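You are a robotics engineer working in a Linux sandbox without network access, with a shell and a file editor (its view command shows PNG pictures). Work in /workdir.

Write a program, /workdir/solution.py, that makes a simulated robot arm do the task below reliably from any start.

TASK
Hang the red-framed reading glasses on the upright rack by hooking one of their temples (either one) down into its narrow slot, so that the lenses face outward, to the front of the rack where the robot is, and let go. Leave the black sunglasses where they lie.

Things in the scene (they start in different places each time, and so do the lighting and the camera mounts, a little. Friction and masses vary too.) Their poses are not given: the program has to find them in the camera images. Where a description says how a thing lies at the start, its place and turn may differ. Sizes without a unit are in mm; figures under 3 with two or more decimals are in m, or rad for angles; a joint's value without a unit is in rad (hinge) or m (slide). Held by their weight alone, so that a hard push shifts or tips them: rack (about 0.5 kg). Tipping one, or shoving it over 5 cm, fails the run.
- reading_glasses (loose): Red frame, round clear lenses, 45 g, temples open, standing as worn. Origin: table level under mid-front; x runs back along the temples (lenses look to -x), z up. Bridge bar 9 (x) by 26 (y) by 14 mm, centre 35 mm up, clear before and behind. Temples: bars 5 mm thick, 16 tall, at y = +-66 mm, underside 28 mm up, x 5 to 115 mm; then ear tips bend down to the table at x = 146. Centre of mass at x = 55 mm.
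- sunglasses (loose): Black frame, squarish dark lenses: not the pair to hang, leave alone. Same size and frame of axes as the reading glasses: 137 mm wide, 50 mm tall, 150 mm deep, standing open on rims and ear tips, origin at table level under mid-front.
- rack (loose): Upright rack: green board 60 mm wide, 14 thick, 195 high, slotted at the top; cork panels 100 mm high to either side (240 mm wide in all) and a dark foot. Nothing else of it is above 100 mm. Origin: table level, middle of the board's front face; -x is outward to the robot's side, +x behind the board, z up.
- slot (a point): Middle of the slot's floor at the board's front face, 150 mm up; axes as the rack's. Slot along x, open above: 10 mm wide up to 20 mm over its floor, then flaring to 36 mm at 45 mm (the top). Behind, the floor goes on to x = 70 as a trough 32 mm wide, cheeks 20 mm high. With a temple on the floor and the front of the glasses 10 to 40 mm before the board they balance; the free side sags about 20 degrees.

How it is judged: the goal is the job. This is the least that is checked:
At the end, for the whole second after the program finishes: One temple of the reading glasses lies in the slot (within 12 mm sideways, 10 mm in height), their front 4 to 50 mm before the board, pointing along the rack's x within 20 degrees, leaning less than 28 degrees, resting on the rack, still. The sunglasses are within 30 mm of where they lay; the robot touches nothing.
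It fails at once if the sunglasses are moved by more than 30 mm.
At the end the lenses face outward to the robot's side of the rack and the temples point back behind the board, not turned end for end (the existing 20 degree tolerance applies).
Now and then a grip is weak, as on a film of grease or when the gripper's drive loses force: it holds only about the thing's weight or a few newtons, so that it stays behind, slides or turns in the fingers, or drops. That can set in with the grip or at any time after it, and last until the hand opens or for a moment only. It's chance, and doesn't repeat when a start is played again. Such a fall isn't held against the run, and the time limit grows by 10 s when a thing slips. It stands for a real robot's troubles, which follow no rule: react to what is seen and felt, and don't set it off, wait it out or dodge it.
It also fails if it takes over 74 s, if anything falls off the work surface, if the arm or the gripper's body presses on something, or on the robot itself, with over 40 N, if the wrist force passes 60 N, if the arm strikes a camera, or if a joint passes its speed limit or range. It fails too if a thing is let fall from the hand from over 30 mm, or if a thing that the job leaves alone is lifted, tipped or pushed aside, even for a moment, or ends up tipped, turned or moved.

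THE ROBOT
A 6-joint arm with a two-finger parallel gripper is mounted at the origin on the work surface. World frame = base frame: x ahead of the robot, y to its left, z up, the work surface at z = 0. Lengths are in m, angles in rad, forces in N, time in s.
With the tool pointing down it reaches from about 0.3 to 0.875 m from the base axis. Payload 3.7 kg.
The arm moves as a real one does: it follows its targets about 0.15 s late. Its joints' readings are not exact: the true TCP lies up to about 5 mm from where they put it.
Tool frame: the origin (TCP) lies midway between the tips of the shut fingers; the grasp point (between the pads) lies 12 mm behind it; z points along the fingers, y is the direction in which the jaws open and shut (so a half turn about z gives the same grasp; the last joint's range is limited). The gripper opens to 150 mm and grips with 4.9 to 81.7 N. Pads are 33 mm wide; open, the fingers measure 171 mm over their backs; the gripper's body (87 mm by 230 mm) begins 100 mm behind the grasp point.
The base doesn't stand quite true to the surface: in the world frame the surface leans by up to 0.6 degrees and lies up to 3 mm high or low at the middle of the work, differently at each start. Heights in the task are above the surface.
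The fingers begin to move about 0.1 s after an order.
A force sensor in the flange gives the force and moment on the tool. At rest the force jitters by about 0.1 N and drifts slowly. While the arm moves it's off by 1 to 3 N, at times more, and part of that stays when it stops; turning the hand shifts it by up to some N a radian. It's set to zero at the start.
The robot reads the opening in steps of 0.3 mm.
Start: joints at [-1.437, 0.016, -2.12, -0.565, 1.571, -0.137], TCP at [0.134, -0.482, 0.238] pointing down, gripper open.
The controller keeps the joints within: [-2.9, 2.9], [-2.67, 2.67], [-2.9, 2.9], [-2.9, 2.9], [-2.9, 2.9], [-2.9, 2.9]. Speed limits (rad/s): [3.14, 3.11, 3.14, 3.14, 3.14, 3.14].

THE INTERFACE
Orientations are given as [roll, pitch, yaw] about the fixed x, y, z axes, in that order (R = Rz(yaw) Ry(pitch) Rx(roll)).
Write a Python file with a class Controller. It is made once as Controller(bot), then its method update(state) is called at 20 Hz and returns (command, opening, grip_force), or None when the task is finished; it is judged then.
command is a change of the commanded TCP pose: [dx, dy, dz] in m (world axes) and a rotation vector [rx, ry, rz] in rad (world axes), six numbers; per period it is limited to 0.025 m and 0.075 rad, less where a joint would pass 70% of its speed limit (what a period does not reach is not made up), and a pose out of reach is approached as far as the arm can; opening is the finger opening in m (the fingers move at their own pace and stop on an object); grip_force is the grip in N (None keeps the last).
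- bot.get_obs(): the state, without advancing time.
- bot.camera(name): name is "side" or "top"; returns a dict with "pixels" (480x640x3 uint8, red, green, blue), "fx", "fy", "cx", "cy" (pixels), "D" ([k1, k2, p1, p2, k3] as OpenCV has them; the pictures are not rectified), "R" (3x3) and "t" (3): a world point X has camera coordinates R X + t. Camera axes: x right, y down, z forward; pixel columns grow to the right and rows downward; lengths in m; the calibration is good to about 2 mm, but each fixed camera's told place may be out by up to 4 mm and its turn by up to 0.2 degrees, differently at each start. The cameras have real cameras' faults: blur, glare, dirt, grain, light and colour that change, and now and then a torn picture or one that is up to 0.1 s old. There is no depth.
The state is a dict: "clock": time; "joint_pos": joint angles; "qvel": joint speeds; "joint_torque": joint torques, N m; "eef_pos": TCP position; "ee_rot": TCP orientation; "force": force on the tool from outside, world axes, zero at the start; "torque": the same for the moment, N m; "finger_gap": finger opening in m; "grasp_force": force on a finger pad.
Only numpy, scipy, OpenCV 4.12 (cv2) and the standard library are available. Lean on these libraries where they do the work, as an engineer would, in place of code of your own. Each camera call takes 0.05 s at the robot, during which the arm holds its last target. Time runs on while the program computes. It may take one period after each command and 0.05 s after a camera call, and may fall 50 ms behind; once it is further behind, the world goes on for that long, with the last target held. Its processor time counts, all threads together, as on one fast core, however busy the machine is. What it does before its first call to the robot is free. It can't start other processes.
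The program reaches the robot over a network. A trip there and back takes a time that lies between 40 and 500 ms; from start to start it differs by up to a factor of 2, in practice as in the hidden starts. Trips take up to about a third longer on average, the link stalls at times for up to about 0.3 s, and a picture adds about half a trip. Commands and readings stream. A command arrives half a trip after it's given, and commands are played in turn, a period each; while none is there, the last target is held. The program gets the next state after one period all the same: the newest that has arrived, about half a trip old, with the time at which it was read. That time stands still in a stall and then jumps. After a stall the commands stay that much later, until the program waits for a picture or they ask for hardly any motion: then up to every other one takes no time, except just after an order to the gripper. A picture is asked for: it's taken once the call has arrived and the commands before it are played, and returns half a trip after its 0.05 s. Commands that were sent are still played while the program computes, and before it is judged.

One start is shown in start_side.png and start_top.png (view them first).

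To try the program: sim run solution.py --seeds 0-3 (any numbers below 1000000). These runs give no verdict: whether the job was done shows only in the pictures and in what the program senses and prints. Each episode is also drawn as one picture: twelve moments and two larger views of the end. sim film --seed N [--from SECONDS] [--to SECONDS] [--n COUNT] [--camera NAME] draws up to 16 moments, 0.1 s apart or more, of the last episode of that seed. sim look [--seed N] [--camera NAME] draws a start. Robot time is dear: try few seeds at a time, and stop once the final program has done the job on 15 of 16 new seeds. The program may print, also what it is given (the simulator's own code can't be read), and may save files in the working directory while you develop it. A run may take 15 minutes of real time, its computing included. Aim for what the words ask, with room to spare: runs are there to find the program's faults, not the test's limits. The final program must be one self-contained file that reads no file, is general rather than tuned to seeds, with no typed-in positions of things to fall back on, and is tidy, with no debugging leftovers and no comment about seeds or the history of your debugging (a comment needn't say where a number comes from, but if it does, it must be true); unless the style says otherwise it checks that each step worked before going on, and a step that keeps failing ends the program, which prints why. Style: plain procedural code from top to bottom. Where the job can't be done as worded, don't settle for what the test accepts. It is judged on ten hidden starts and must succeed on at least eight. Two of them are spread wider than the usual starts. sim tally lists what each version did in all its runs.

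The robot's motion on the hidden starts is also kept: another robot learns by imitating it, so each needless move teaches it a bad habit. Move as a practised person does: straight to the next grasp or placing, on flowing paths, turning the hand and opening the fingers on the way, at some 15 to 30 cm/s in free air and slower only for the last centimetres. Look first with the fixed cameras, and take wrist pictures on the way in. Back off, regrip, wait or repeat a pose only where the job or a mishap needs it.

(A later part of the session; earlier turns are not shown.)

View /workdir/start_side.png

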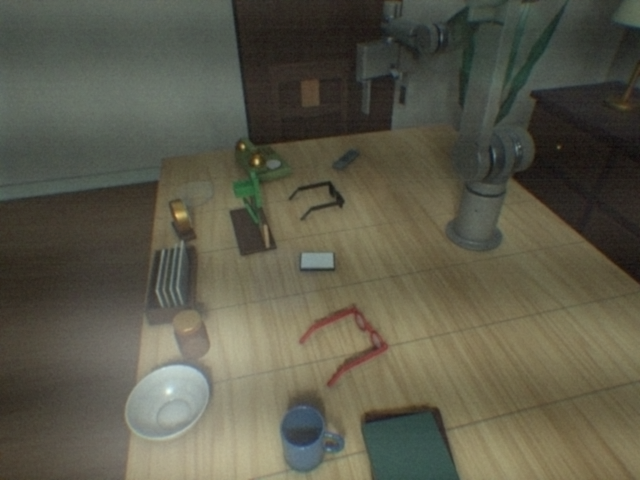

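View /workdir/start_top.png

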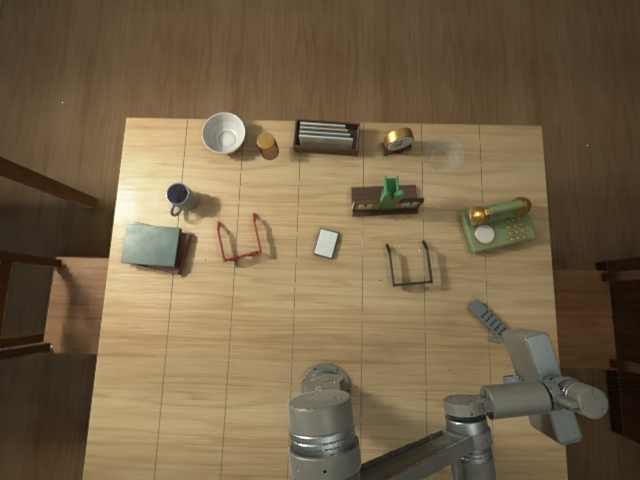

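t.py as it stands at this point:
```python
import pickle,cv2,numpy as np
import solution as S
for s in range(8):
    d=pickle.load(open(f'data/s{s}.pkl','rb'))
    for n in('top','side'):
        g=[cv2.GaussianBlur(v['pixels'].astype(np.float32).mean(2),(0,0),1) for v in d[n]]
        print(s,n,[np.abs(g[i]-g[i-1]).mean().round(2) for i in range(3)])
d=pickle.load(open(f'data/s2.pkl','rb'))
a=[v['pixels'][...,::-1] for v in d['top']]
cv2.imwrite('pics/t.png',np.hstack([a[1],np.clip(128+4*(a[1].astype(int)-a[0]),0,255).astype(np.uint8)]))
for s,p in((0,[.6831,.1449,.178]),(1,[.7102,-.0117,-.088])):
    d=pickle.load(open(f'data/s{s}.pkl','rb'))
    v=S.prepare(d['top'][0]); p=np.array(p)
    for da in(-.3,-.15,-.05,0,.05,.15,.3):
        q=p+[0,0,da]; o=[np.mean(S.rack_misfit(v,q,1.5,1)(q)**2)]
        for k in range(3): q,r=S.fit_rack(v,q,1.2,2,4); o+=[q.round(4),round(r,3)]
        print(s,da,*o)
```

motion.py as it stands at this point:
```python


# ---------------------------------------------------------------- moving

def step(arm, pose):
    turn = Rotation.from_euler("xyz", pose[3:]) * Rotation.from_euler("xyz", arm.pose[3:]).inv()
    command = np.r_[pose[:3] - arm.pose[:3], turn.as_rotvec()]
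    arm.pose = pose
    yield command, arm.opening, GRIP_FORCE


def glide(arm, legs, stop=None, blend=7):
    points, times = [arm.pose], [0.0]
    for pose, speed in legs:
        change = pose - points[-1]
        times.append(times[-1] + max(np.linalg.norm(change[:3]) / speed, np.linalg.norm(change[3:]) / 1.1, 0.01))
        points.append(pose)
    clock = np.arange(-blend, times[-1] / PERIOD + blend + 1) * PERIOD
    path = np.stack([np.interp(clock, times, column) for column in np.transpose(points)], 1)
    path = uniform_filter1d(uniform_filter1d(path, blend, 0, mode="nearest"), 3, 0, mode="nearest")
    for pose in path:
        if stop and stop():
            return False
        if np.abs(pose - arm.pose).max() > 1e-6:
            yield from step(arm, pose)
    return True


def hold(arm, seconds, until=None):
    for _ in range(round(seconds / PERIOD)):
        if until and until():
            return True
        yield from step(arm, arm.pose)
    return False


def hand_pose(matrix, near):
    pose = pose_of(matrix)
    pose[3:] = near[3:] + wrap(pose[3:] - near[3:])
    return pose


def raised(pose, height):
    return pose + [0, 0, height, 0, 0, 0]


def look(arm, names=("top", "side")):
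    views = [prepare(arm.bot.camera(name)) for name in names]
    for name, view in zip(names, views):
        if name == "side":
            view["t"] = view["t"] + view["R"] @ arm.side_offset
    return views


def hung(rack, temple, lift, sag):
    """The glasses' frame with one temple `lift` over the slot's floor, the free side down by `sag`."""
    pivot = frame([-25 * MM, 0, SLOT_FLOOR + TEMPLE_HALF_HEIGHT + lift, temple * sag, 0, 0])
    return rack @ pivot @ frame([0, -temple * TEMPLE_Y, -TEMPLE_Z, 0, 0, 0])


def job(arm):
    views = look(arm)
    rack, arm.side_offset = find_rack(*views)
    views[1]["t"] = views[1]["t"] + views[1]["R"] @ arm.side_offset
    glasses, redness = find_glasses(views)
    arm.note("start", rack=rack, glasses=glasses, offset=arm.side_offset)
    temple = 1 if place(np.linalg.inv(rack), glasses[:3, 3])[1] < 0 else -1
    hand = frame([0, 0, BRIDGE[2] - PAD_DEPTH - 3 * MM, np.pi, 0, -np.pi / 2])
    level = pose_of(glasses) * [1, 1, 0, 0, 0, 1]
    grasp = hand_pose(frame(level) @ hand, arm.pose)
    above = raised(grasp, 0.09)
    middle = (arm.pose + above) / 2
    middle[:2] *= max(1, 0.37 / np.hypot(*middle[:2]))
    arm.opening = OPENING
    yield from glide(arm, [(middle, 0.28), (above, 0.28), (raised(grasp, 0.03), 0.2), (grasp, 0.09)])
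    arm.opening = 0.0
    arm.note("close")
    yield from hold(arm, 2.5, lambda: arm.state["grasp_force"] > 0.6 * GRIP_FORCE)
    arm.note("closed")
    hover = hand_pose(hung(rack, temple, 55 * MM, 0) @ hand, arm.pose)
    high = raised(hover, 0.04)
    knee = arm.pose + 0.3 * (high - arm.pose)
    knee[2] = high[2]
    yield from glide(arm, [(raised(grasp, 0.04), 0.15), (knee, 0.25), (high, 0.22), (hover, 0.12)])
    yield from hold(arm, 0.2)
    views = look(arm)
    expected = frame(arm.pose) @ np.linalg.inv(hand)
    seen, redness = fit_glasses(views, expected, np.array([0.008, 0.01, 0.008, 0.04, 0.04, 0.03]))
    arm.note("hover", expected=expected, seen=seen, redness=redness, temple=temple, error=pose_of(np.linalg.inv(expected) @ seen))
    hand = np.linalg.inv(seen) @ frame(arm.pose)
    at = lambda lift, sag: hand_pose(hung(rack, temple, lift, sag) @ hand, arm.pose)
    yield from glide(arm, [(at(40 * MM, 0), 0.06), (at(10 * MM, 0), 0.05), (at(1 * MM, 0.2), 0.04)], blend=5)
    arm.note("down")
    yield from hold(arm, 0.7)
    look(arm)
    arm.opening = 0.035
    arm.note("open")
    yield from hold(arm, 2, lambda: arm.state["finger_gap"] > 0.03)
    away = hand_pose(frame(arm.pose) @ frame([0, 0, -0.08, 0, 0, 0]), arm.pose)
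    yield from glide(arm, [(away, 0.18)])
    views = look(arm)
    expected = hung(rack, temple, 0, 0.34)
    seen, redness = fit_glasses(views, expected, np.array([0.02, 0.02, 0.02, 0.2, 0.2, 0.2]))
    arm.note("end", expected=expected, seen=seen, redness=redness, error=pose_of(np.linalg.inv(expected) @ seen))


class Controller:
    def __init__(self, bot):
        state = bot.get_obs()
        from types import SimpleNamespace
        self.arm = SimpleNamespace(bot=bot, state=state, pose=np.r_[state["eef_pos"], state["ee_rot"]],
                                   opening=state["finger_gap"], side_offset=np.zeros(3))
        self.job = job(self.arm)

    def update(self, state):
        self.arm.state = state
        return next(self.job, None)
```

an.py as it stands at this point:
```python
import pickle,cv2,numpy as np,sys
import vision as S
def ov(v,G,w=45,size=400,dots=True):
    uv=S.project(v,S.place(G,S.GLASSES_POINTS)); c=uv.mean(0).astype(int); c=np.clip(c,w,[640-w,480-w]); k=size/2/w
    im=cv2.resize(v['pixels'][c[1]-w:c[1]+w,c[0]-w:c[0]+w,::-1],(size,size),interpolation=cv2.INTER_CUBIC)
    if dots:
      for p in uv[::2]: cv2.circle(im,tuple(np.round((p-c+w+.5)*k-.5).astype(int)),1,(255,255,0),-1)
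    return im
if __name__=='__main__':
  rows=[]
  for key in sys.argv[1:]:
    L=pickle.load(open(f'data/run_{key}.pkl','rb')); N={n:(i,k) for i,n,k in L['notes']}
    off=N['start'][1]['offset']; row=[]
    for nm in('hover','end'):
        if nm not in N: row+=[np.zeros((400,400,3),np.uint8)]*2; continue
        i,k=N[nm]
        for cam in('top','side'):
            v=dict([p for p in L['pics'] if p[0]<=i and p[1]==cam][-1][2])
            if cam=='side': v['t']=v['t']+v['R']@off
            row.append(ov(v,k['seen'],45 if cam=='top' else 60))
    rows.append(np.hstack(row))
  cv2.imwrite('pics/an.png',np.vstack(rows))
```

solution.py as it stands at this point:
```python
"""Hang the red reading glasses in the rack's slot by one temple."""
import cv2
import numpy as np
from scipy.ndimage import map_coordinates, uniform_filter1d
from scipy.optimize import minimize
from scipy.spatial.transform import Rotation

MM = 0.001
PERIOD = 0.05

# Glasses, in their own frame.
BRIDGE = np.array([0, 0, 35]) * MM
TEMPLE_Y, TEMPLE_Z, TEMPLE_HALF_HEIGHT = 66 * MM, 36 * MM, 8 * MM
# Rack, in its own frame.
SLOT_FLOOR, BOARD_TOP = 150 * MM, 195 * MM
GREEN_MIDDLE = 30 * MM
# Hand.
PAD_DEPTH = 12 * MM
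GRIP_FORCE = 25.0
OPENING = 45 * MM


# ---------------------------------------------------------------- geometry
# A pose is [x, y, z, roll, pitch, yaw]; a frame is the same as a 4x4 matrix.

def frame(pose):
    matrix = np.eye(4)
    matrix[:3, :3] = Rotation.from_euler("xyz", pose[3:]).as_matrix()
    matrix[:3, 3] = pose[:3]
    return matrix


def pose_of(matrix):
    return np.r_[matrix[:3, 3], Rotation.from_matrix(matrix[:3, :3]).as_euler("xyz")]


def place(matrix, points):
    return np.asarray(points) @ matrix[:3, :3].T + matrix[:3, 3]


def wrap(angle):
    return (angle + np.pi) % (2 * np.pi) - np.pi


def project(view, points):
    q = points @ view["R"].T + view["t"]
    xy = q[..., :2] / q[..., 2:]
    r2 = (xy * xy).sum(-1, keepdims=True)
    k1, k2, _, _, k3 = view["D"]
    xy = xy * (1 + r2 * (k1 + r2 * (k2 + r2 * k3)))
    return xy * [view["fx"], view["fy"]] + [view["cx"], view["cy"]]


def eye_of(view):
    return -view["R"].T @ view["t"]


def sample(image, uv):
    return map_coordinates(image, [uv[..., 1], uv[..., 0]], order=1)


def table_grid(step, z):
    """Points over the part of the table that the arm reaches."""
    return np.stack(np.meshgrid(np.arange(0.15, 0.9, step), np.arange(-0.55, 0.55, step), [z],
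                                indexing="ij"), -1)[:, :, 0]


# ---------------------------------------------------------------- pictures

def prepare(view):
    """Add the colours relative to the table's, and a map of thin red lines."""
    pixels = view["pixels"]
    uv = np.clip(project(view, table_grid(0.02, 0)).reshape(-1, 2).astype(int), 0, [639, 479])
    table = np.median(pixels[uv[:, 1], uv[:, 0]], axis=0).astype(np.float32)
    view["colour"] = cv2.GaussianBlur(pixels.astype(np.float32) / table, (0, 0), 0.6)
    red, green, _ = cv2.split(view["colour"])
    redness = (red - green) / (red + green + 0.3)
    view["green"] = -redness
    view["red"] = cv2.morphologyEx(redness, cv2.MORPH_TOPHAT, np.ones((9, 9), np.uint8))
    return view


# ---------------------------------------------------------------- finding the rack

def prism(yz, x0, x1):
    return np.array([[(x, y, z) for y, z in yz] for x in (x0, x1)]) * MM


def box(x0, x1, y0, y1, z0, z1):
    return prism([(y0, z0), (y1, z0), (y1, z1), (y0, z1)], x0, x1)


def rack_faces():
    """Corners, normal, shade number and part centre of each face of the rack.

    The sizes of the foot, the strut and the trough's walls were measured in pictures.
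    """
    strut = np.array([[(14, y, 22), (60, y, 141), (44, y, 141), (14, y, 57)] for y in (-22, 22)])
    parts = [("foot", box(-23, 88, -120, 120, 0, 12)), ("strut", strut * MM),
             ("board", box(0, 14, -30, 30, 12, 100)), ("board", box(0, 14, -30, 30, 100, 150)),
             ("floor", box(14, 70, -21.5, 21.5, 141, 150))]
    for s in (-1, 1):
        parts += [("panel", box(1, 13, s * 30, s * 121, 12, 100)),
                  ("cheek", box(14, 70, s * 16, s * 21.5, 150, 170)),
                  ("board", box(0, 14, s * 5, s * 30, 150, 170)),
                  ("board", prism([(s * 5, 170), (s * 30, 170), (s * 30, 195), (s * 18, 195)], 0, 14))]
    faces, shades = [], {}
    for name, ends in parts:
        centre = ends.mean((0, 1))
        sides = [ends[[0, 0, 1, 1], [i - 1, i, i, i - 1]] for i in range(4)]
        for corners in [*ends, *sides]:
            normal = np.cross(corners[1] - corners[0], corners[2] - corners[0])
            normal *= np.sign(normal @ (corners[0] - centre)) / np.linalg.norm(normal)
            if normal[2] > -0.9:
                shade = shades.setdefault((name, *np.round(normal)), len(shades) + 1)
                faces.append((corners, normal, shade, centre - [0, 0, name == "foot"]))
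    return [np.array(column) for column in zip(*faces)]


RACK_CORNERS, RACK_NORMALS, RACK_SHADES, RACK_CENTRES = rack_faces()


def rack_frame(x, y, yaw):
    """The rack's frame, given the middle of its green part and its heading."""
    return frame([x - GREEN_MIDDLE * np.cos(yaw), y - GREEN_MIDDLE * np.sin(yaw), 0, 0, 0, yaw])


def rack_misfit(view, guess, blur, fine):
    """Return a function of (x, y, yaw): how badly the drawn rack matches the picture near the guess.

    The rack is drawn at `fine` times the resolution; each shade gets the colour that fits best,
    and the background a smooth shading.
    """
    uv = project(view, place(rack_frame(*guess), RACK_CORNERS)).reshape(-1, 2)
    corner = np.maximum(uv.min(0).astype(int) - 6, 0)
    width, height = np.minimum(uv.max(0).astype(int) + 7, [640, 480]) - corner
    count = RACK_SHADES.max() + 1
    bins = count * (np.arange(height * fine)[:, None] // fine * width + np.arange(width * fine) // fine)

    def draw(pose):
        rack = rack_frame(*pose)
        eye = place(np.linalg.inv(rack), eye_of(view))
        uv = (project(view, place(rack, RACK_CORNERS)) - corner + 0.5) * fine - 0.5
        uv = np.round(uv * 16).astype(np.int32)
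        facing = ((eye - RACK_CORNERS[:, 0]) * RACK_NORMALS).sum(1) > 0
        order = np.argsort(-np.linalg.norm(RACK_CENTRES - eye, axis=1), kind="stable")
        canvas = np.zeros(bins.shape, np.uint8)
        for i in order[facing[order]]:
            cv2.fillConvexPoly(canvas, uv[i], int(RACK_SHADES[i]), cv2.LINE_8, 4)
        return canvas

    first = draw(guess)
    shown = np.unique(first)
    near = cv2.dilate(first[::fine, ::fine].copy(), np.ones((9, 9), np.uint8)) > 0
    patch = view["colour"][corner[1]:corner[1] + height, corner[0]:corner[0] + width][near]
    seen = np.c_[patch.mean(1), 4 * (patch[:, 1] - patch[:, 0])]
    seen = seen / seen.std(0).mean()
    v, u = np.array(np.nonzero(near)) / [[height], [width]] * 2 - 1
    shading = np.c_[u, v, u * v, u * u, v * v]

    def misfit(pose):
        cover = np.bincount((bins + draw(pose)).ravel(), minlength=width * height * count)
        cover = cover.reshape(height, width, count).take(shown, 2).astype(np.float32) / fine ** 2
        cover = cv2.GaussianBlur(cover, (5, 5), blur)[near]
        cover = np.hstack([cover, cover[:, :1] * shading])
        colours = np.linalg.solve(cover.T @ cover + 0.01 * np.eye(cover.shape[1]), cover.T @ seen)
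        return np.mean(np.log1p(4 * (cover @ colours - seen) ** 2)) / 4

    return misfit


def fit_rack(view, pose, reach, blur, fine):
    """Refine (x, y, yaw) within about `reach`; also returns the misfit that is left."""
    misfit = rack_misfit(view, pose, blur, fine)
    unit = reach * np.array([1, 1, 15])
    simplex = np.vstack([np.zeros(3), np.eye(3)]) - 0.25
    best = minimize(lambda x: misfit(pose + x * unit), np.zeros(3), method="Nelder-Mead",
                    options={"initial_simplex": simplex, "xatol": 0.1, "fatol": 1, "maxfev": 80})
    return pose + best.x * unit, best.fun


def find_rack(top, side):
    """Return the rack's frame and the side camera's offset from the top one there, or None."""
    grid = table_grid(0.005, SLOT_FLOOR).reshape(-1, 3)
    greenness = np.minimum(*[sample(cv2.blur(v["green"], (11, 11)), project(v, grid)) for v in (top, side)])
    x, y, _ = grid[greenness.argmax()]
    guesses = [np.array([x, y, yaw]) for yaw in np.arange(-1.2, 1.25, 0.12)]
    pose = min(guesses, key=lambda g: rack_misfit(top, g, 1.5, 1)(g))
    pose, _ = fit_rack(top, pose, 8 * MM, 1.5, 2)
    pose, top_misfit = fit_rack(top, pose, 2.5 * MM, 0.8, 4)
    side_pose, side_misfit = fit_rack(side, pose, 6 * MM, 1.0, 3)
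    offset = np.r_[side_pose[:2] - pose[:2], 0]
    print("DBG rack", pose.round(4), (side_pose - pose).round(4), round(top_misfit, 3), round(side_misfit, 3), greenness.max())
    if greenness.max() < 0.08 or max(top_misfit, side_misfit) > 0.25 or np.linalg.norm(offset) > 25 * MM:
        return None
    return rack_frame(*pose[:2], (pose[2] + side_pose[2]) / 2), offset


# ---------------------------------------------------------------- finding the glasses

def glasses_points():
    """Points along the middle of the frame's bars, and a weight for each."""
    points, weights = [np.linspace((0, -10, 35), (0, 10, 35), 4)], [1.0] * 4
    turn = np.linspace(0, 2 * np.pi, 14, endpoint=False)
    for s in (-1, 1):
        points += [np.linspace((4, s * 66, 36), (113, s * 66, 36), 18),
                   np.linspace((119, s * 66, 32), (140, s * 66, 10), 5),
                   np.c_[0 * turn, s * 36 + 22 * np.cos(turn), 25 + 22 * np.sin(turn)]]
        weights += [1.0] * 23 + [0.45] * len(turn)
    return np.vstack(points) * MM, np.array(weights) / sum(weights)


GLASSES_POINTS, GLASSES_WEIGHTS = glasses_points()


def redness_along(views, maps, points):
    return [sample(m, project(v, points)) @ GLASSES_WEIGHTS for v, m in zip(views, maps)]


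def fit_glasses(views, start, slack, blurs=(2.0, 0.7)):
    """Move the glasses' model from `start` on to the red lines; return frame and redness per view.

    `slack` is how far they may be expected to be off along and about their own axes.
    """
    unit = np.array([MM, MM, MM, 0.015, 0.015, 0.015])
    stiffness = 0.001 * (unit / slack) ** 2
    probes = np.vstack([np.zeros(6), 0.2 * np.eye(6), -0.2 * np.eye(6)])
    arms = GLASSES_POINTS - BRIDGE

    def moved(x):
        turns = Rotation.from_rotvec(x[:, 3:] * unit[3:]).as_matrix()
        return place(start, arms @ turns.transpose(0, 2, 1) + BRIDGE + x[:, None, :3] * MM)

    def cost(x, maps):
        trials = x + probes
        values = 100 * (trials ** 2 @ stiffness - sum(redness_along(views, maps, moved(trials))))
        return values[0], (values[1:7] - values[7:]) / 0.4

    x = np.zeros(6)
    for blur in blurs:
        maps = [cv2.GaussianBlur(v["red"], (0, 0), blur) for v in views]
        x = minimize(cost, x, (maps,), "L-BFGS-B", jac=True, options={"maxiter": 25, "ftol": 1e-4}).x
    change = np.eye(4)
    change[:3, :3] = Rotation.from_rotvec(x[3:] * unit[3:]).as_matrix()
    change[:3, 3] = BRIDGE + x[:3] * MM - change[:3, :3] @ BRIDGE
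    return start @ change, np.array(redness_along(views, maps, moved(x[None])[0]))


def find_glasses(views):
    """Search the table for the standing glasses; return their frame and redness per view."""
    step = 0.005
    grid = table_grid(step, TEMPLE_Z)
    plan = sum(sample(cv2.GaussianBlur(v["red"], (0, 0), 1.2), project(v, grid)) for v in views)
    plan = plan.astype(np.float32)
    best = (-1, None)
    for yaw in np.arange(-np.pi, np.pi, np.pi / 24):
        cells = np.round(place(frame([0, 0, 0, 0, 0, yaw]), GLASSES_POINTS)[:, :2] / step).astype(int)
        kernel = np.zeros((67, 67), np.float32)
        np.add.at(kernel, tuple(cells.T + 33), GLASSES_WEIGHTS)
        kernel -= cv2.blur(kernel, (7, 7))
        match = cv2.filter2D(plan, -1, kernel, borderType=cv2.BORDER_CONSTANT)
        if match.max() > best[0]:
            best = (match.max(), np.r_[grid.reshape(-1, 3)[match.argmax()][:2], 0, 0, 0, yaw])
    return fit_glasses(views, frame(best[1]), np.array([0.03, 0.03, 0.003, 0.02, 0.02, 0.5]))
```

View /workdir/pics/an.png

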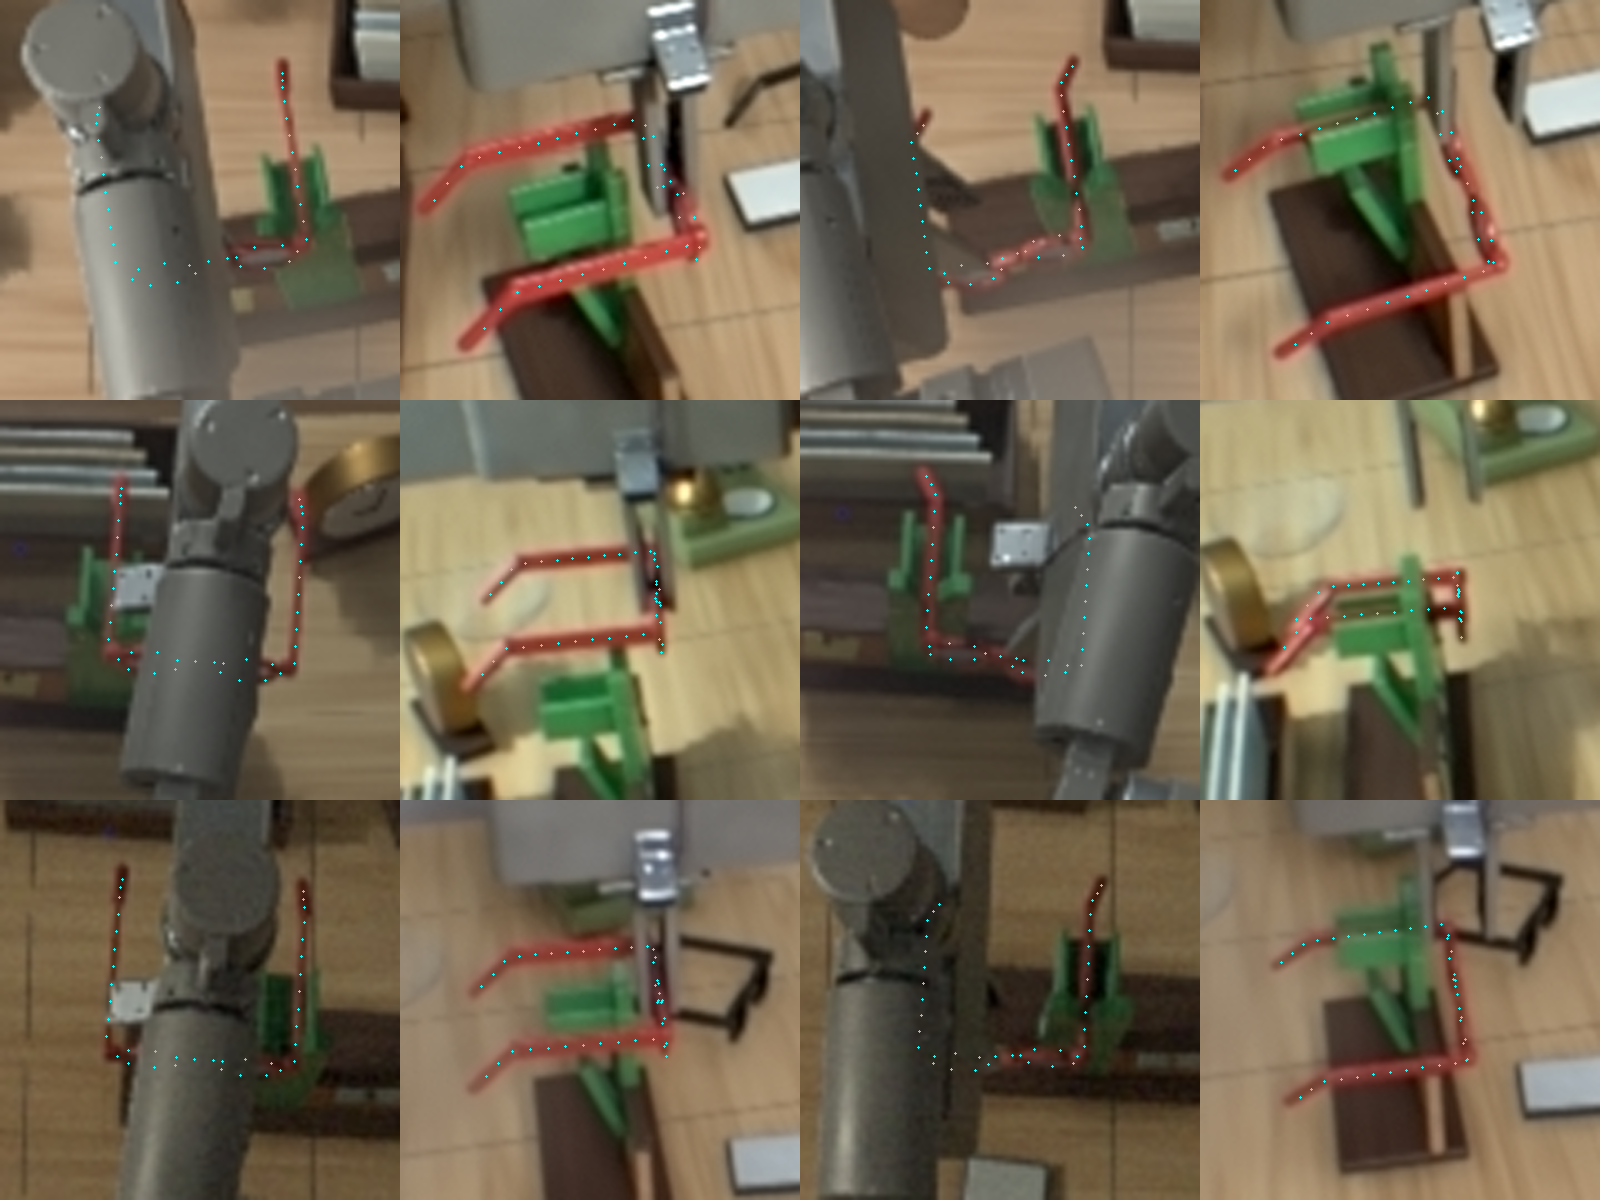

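```bash
cd /workdir; python3 - <<'E'
s=open('vision.py').read()
s=s.replace('''import cv2
import numpy''','''from types import SimpleNamespace

import cv2
import numpy''')
s=s.replace("    print(\"DBG rack\"","    #print(\"DBG rack\"")
s+='''

def search_glasses(views, centre=None):
    """Find the glasses however they lie or hang, by a random search that narrows step by step."""
    if centre is None:
        grid = np.vstack([table_grid(0.015, z).reshape(-1, 3) for z in np.arange(0.02, 0.25, 0.03)])
        blobs = [cv2.GaussianBlur(np.maximum(v["red"] - 0.07, 0), (0, 0), 0.045 * v["fx"]) for v in views]
        centre = grid[np.prod([sample(b, project(v, grid)) for v, b in zip(views, blobs)], 0).argmax()]
    middle = GLASSES_WEIGHTS @ GLASSES_POINTS
    arms, weights = GLASSES_POINTS[::3] - middle, GLASSES_WEIGHTS[::3]
    random = np.random.default_rng(0)
    turns = Rotation.random(12000, random)
    spots = centre + random.normal(0, 0.022, (len(turns), 3))
    for blur, keep, spread in ((4.0, 600, 0.010), (3.0, 300, 0.006), (2.0, 150, 0.003), (1.5, 150, 0)):
        points = arms @ turns.as_matrix().transpose(0, 2, 1) + spots[:, None]
        score = sum(sample(cv2.GaussianBlur(v["red"], (0, 0), blur), project(v, points)) for v in views) @ weights
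        best = np.argsort(-score)[:keep].repeat(3600 // keep if spread else 1)
        turns = Rotation.from_rotvec(random.normal(0, 16 * spread, (len(best), 3))) * turns[best]
        spots = spots[best] + random.normal(0, spread, (len(best), 3))
    starts, tried = [], np.zeros(len(turns), bool)
    while len(starts) < 6 and not tried.all():
        i = tried.argmin()
        tried |= (turns * turns[i].inv()).magnitude() < 0.6
        start = frame(np.r_[spots[i] - turns[i].apply(middle), turns[i].as_euler("xyz")])
        starts += [start, start @ frame([0, 0, 2 * TEMPLE_Z, np.pi, 0, 0])]
    return max((fit_glasses(views, start, FREE) for start in starts), key=lambda fit: fit[1].sum())
'''
s=s.replace("GLASSES_POINTS, GLASSES_WEIGHTS = glasses_points()","GLASSES_POINTS, GLASSES_WEIGHTS = glasses_points()\nFREE = np.array([0.05, 0.05, 0.05, 0.6, 0.6, 0.6])")
open('vision.py','w').write(s)
E
cat > t.py <<'E'
import pickle,cv2,numpy as np,time
import vision as S
np.set_printoptions(suppress=True,precision=3)
for key in(113022,310888,1369):
    L=pickle.load(open(f'data/run_{key}.pkl','rb')); N={n:(i,k) for i,n,k in L['notes']}
    off=N['start'][1]['offset']
    for nm in('start','hover','end'):
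        i,k=N[nm]; vs=[]
        for cam in('top','side'):
            v=S.prepare(dict([p for p in L['pics'] if p[0]<=i and p[1]==cam][-1][2]))
            if cam=='side': v['t']=v['t']+v['R']@off
            vs.append(v)
        t=time.time(); G,r=S.search_glasses(vs); t=time.time()-t
        print(key,nm,S.pose_of(np.linalg.inv(k.get('seen',k.get('glasses')))@G),r,round(t,2), 'false:',S.fit_glasses(vs,N['end' if nm!='end' else 'hover'][1]['expected'],S.FREE)[1])
E
python3 t.py
```

```text
113022 start [-0.     0.001  0.002  0.005  0.015 -0.006] [0.061 0.164] 0.38 false: [0.008 0.01 ]
113022 hover [ 0.001 -0.093 -0.031  0.657  0.039 -0.057] [0.072 0.18 ] 0.3 false: [0.107 0.036]
113022 end [ 0.042 -0.071 -0.039 -1.105  0.027  0.063] [0.154 0.059] 0.24 false: [0.103 0.031]
310888 start [-0.     0.001  0.001  0.007  0.016 -0.004] [0.135 0.117] 0.21 false: [0.022 0.019]
310888 hover [-0.     0.     0.     0.001  0.003 -0.003] [0.118 0.152] 0.24 false: [0.078 0.078]
310888 end [ 0.129  0.025  0.026  1.997  0.353 -2.957] [0.205 0.041] 0.33 false: [0.123 0.088]
1369 start [-0.     0.001  0.002  0.006  0.018 -0.005] [0.113 0.152] 0.3 false: [0.025 0.01 ]
1369 hover [-0.005 -0.145 -0.065 -2.525  0.081 -0.041] [0.07 0.16] 0.26 false: [0.074 0.072]
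1369 end [ 0.    -0.004 -0.02   1.9    0.047 -0.063] [0.142 0.061] 0.3 false: [0.092 0.057]
```

```bash
cd /workdir; cat > t2.py <<'E'
import pickle,cv2,numpy as np,time
import vision as S
rows=[]
for key in(113022,310888,1369):
    L=pickle.load(open(f'data/run_{key}.pkl','rb')); N={n:(i,k) for i,n,k in L['notes']}
    r1=[];r2=[]
    for nm in('hover','end'):
        i,k=N[nm]
        for cam in('top','side'):
            v=S.prepare(dict([p for p in L['pics'] if p[0]<=i and p[1]==cam][-1][2]))
            c=S.project(v,S.place(k['seen'],S.GLASSES_POINTS)).mean(0).astype(int); w=70
            for r,m in((r1,v['red']),(r2,np.minimum(v['red'],-v['green']))):
                r.append(cv2.resize(np.clip(m[max(c[1]-w,0):c[1]+w,c[0]-w:c[0]+w]*1000,0,255).astype(np.uint8),(250,250)))
    rows.append(np.hstack(r1+r2))
cv2.imwrite('pics/t.png',np.vstack(rows))
E
python3 t2.py
```

View /workdir/pics/t.png

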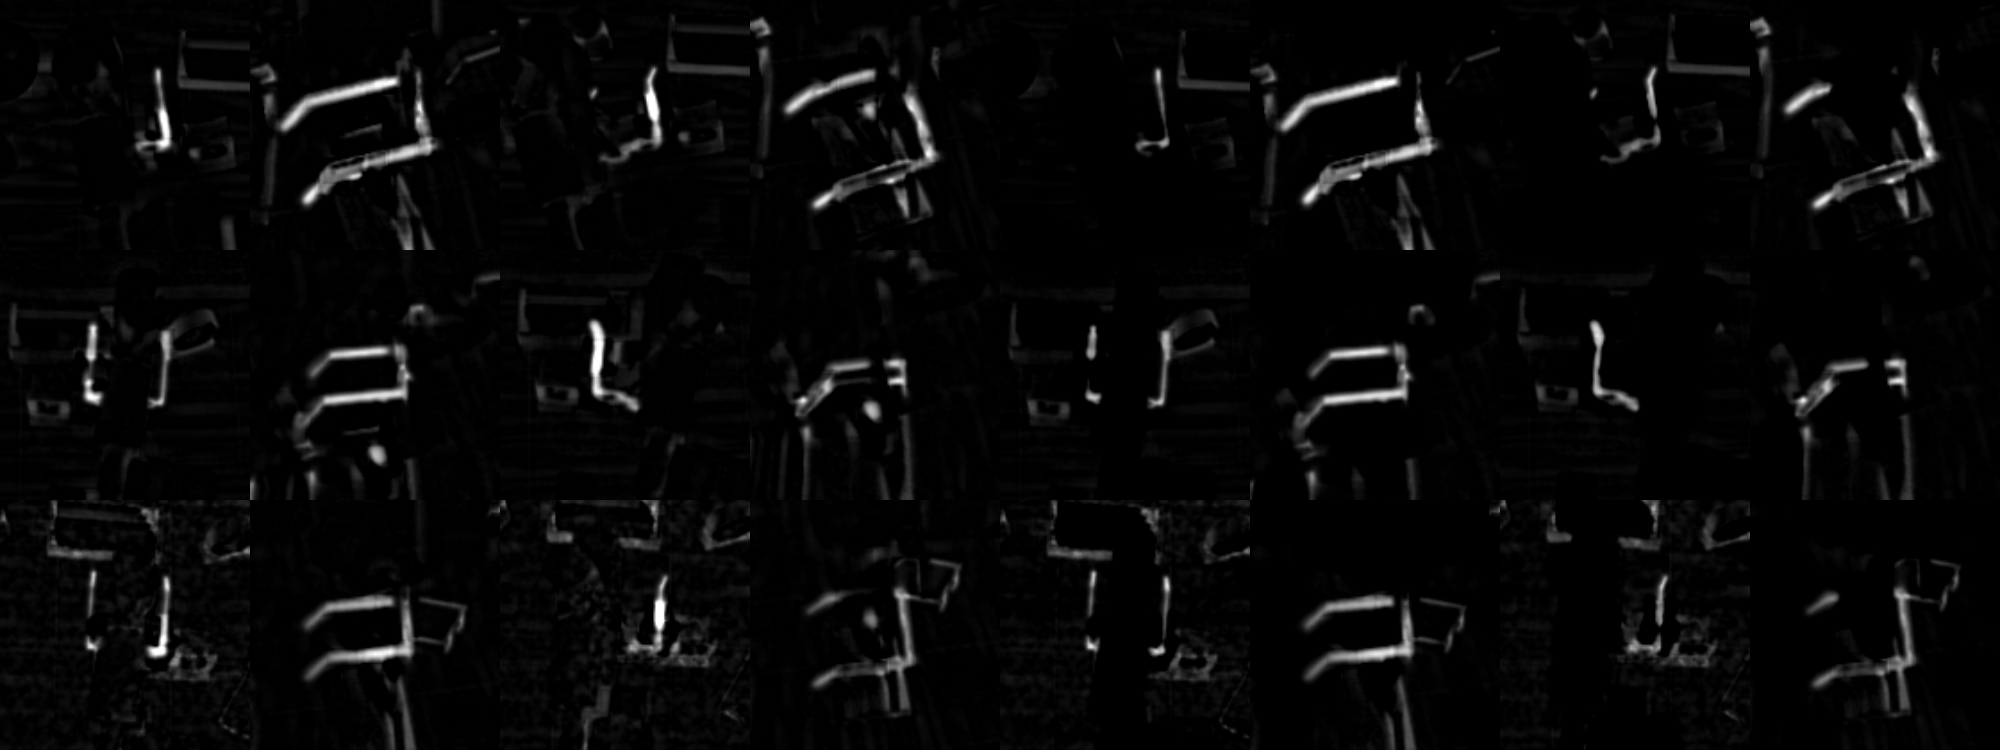

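```bash
cd /workdir; python3 - <<'E'
s=open('vision.py').read()
s=s.replace('''    view["red"] = cv2.morphologyEx(redness, cv2.MORPH_TOPHAT, np.ones((9, 9), np.uint8))
''','''    lines = cv2.morphologyEx(redness, cv2.MORPH_TOPHAT, np.ones((9, 9), np.uint8))
    view["red"] = np.tanh(np.clip(redness + 0.02, 0, lines) / 0.2)
''')
a=s.index("def redness_along"); b=s.index("def find_glasses")
s=s[:a]+'''def share_on_red(views, glasses):
    """For each view, the share of the model that lies on red."""
    points = place(glasses, GLASSES_POINTS)
    return np.array([(sample(v["red"], project(v, points)) > 0.2) @ GLASSES_WEIGHTS for v in views])


def red_covered(views, glasses):
    """How much red the model covers, counting each pixel once."""
    total = 0.0
    for view in views:
        canvas = np.zeros(view["red"].shape, np.uint8)
        for u, v in np.round(project(view, place(glasses, GLASSES_POINTS))).astype(int).tolist():
            cv2.circle(canvas, (u, v), 2, 1, -1)
        total += (view["red"][canvas > 0] - 0.15).sum()
    return total


def fit_glasses(views, start, slack):
    """Move the glasses' model from the frame `start` on to the red lines.

    `slack` is how far they may be expected to be off, along and about their own axes.
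    """
    unit = np.array([MM, MM, MM, 0.015, 0.015, 0.015])
    probes = np.vstack([np.zeros(6), 0.2 * np.eye(6), -0.2 * np.eye(6)])
    arms = GLASSES_POINTS - BRIDGE

    def cost(x, maps):
        trials = (x + probes) * unit
        turns = Rotation.from_rotvec(trials[:, 3:]).as_matrix()
        points = place(start, arms @ turns.transpose(0, 2, 1) + BRIDGE + trials[:, None, :3])
        redness = sum(sample(m, project(v, points)) for v, m in zip(views, maps)) @ GLASSES_WEIGHTS
        values = 0.5 * np.log1p((trials / slack) ** 2).sum(1) - 25 * redness
        return values[0], (values[1:7] - values[7:]) / 0.4

    x = np.zeros(6)
    for blur in (2.5, 0.8):
        maps = [cv2.GaussianBlur(v["red"], (0, 0), blur) for v in views]
        x = minimize(cost, x, (maps,), "L-BFGS-B", jac=True, options={"maxiter": 25, "ftol": 1e-5}).x
    change = np.eye(4)
    change[:3, :3] = Rotation.from_rotvec(x[3:] * unit[3:]).as_matrix()
    change[:3, 3] = BRIDGE + x[:3] * MM - change[:3, :3] @ BRIDGE
    return start @ change


'''+s[b:]
s=s.replace("; return their frame and redness per view.","; return their frame.").replace('v["red"] - 0.07','v["red"] - 0.35').replace("key=lambda fit: fit[1].sum()","key=lambda fit: red_covered(views, fit)")
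open('vision.py','w').write(s)
E
cat > t.py <<'E'
import pickle,cv2,numpy as np,time
import vision as S
np.set_printoptions(suppress=True,precision=4,linewidth=200)
for key in(113022,310888,1369):
    L=pickle.load(open(f'data/run_{key}.pkl','rb')); N={n:(i,k) for i,n,k in L['notes']}
    off=N['start'][1]['offset']
    for nm in('start','hover','end'):
        i,k=N[nm]; vs=[]
        for cam in('top','side'):
            v=S.prepare(dict([p for p in L['pics'] if p[0]<=i and p[1]==cam][-1][2]))
            if cam=='side': v['t']=v['t']+v['R']@off
            vs.append(v)
        ref=k.get('seen',k.get('glasses'))
        def rep(n,G): print(key,nm,n,S.pose_of(np.linalg.inv(ref)@G),S.share_on_red(vs,G).round(2),int(S.red_covered(vs,G)))
        rep('fit   ',S.find_glasses(vs) if nm=='start' else S.fit_glasses(vs,k['expected'],np.array([0.008, 0.01, 0.008, 0.03, 0.03, 0.03] if nm=='hover' else [.02,.02,.02,.2,.2,.2])))
        rep('search',S.search_glasses(vs))
        rep('false ',S.fit_glasses(vs,N['end' if nm!='end' else 'hover'][1]['expected'],S.FREE))
E
python3 t.py
```

```text
113022 start fit    [ 0.     -0.0003 -0.0005 -0.0044 -0.0003 -0.0007] [0.78 0.99] 328
113022 start search [0.     0.0002 0.0003 0.007  0.0023 0.0031] [0.78 0.99] 332
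113022 start false  [ 0.1827  0.0629  0.1009 -0.567   0.0615  0.4681] [0.02 0.03] -164
113022 hover fit    [-0.0003 -0.0004 -0.0007 -0.0009 -0.0073  0.004 ] [0.47 0.87] 301
113022 hover search [ 0.0141  0.0162  0.0128  1.3797  0.4298 -0.5143] [0.29 0.82] 222
113022 hover false  [-0.0097  0.0138 -0.0414  0.0906  0.0523 -0.0698] [0.27 0.21] -72
113022 end fit    [ 0.0002  0.0019 -0.0024  0.0021 -0.016  -0.0101] [0.61 0.67] 236
113022 end search [-0.0026  0.0099  0.0339  2.5557  0.0789 -0.0089] [0.49 0.69] 203
113022 end false  [-0.0241 -0.006   0.0662  0.5144  0.0789  0.0445] [0.46 0.11] -40
310888 start fit    [ 0.0001 -0.0006 -0.0008 -0.0063 -0.0017 -0.0001] [1.   0.93] 307
310888 start search [-0.0001  0.0005  0.001   0.0081  0.017  -0.0043] [1.   0.94] 309
310888 start false  [ 0.1154  0.1478  0.1387  0.4877  0.3524 -0.6374] [0.15 0.69] 4
310888 hover fit    [ 0.0003 -0.0005 -0.0001 -0.0046 -0.0015  0.0068] [0.7  0.99] 321
310888 hover search [-0.0001 -0.0002 -0.      0.0008  0.0031  0.0008] [0.7  0.99] 318
310888 hover false  [ 0.0254 -0.0074 -0.0815  0.0285  0.0041  0.0168] [0.62 0.43] 98
310888 end fit    [-0.0001 -0.0008 -0.0002 -0.0075  0.0061 -0.0021] [0.56 0.72] 164
310888 end search [ 0.048   0.0947  0.0302 -0.1932  0.565  -1.4603] [0.61 0.64] 104
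310888 end false  [-0.0009  0.0157  0.0127  0.1736 -0.0143  0.0285] [0.55 0.7 ] 130
1369 start fit    [ 0.0004 -0.0007 -0.0003 -0.0115  0.0028  0.0033] [1.   0.99] 381
1369 start search [-0.0003  0.0008  0.0023  0.0069  0.0205 -0.004 ] [1.   0.99] 386
1369 start false  [ 0.1872 -0.173   0.0847 -0.2987  0.13   -0.289 ] [0.21 0.16] -78
1369 hover fit    [-0.0003 -0.001  -0.0003 -0.0021 -0.0012  0.0112] [0.72 0.95] 287
1369 hover search [-0.0031 -0.0527 -0.0368  1.2241  0.0119 -0.0313] [0.53 0.94] 241
1369 hover false  [ 0.0109 -0.01   -0.1009 -0.1256  0.0722 -0.0344] [0.38 0.54] 55
1369 end fit    [ 0.0005  0.0016 -0.0015  0.014  -0.0244 -0.0036] [0.46 0.79] 141
1369 end search [ 0.0352  0.0067 -0.0679  1.5561 -0.5058 -1.609 ] [0.43 0.89] 83
1369 end false  [ 0.0018  0.0065  0.0612  0.974  -0.0706 -0.0719] [0.4  0.57] 50
```

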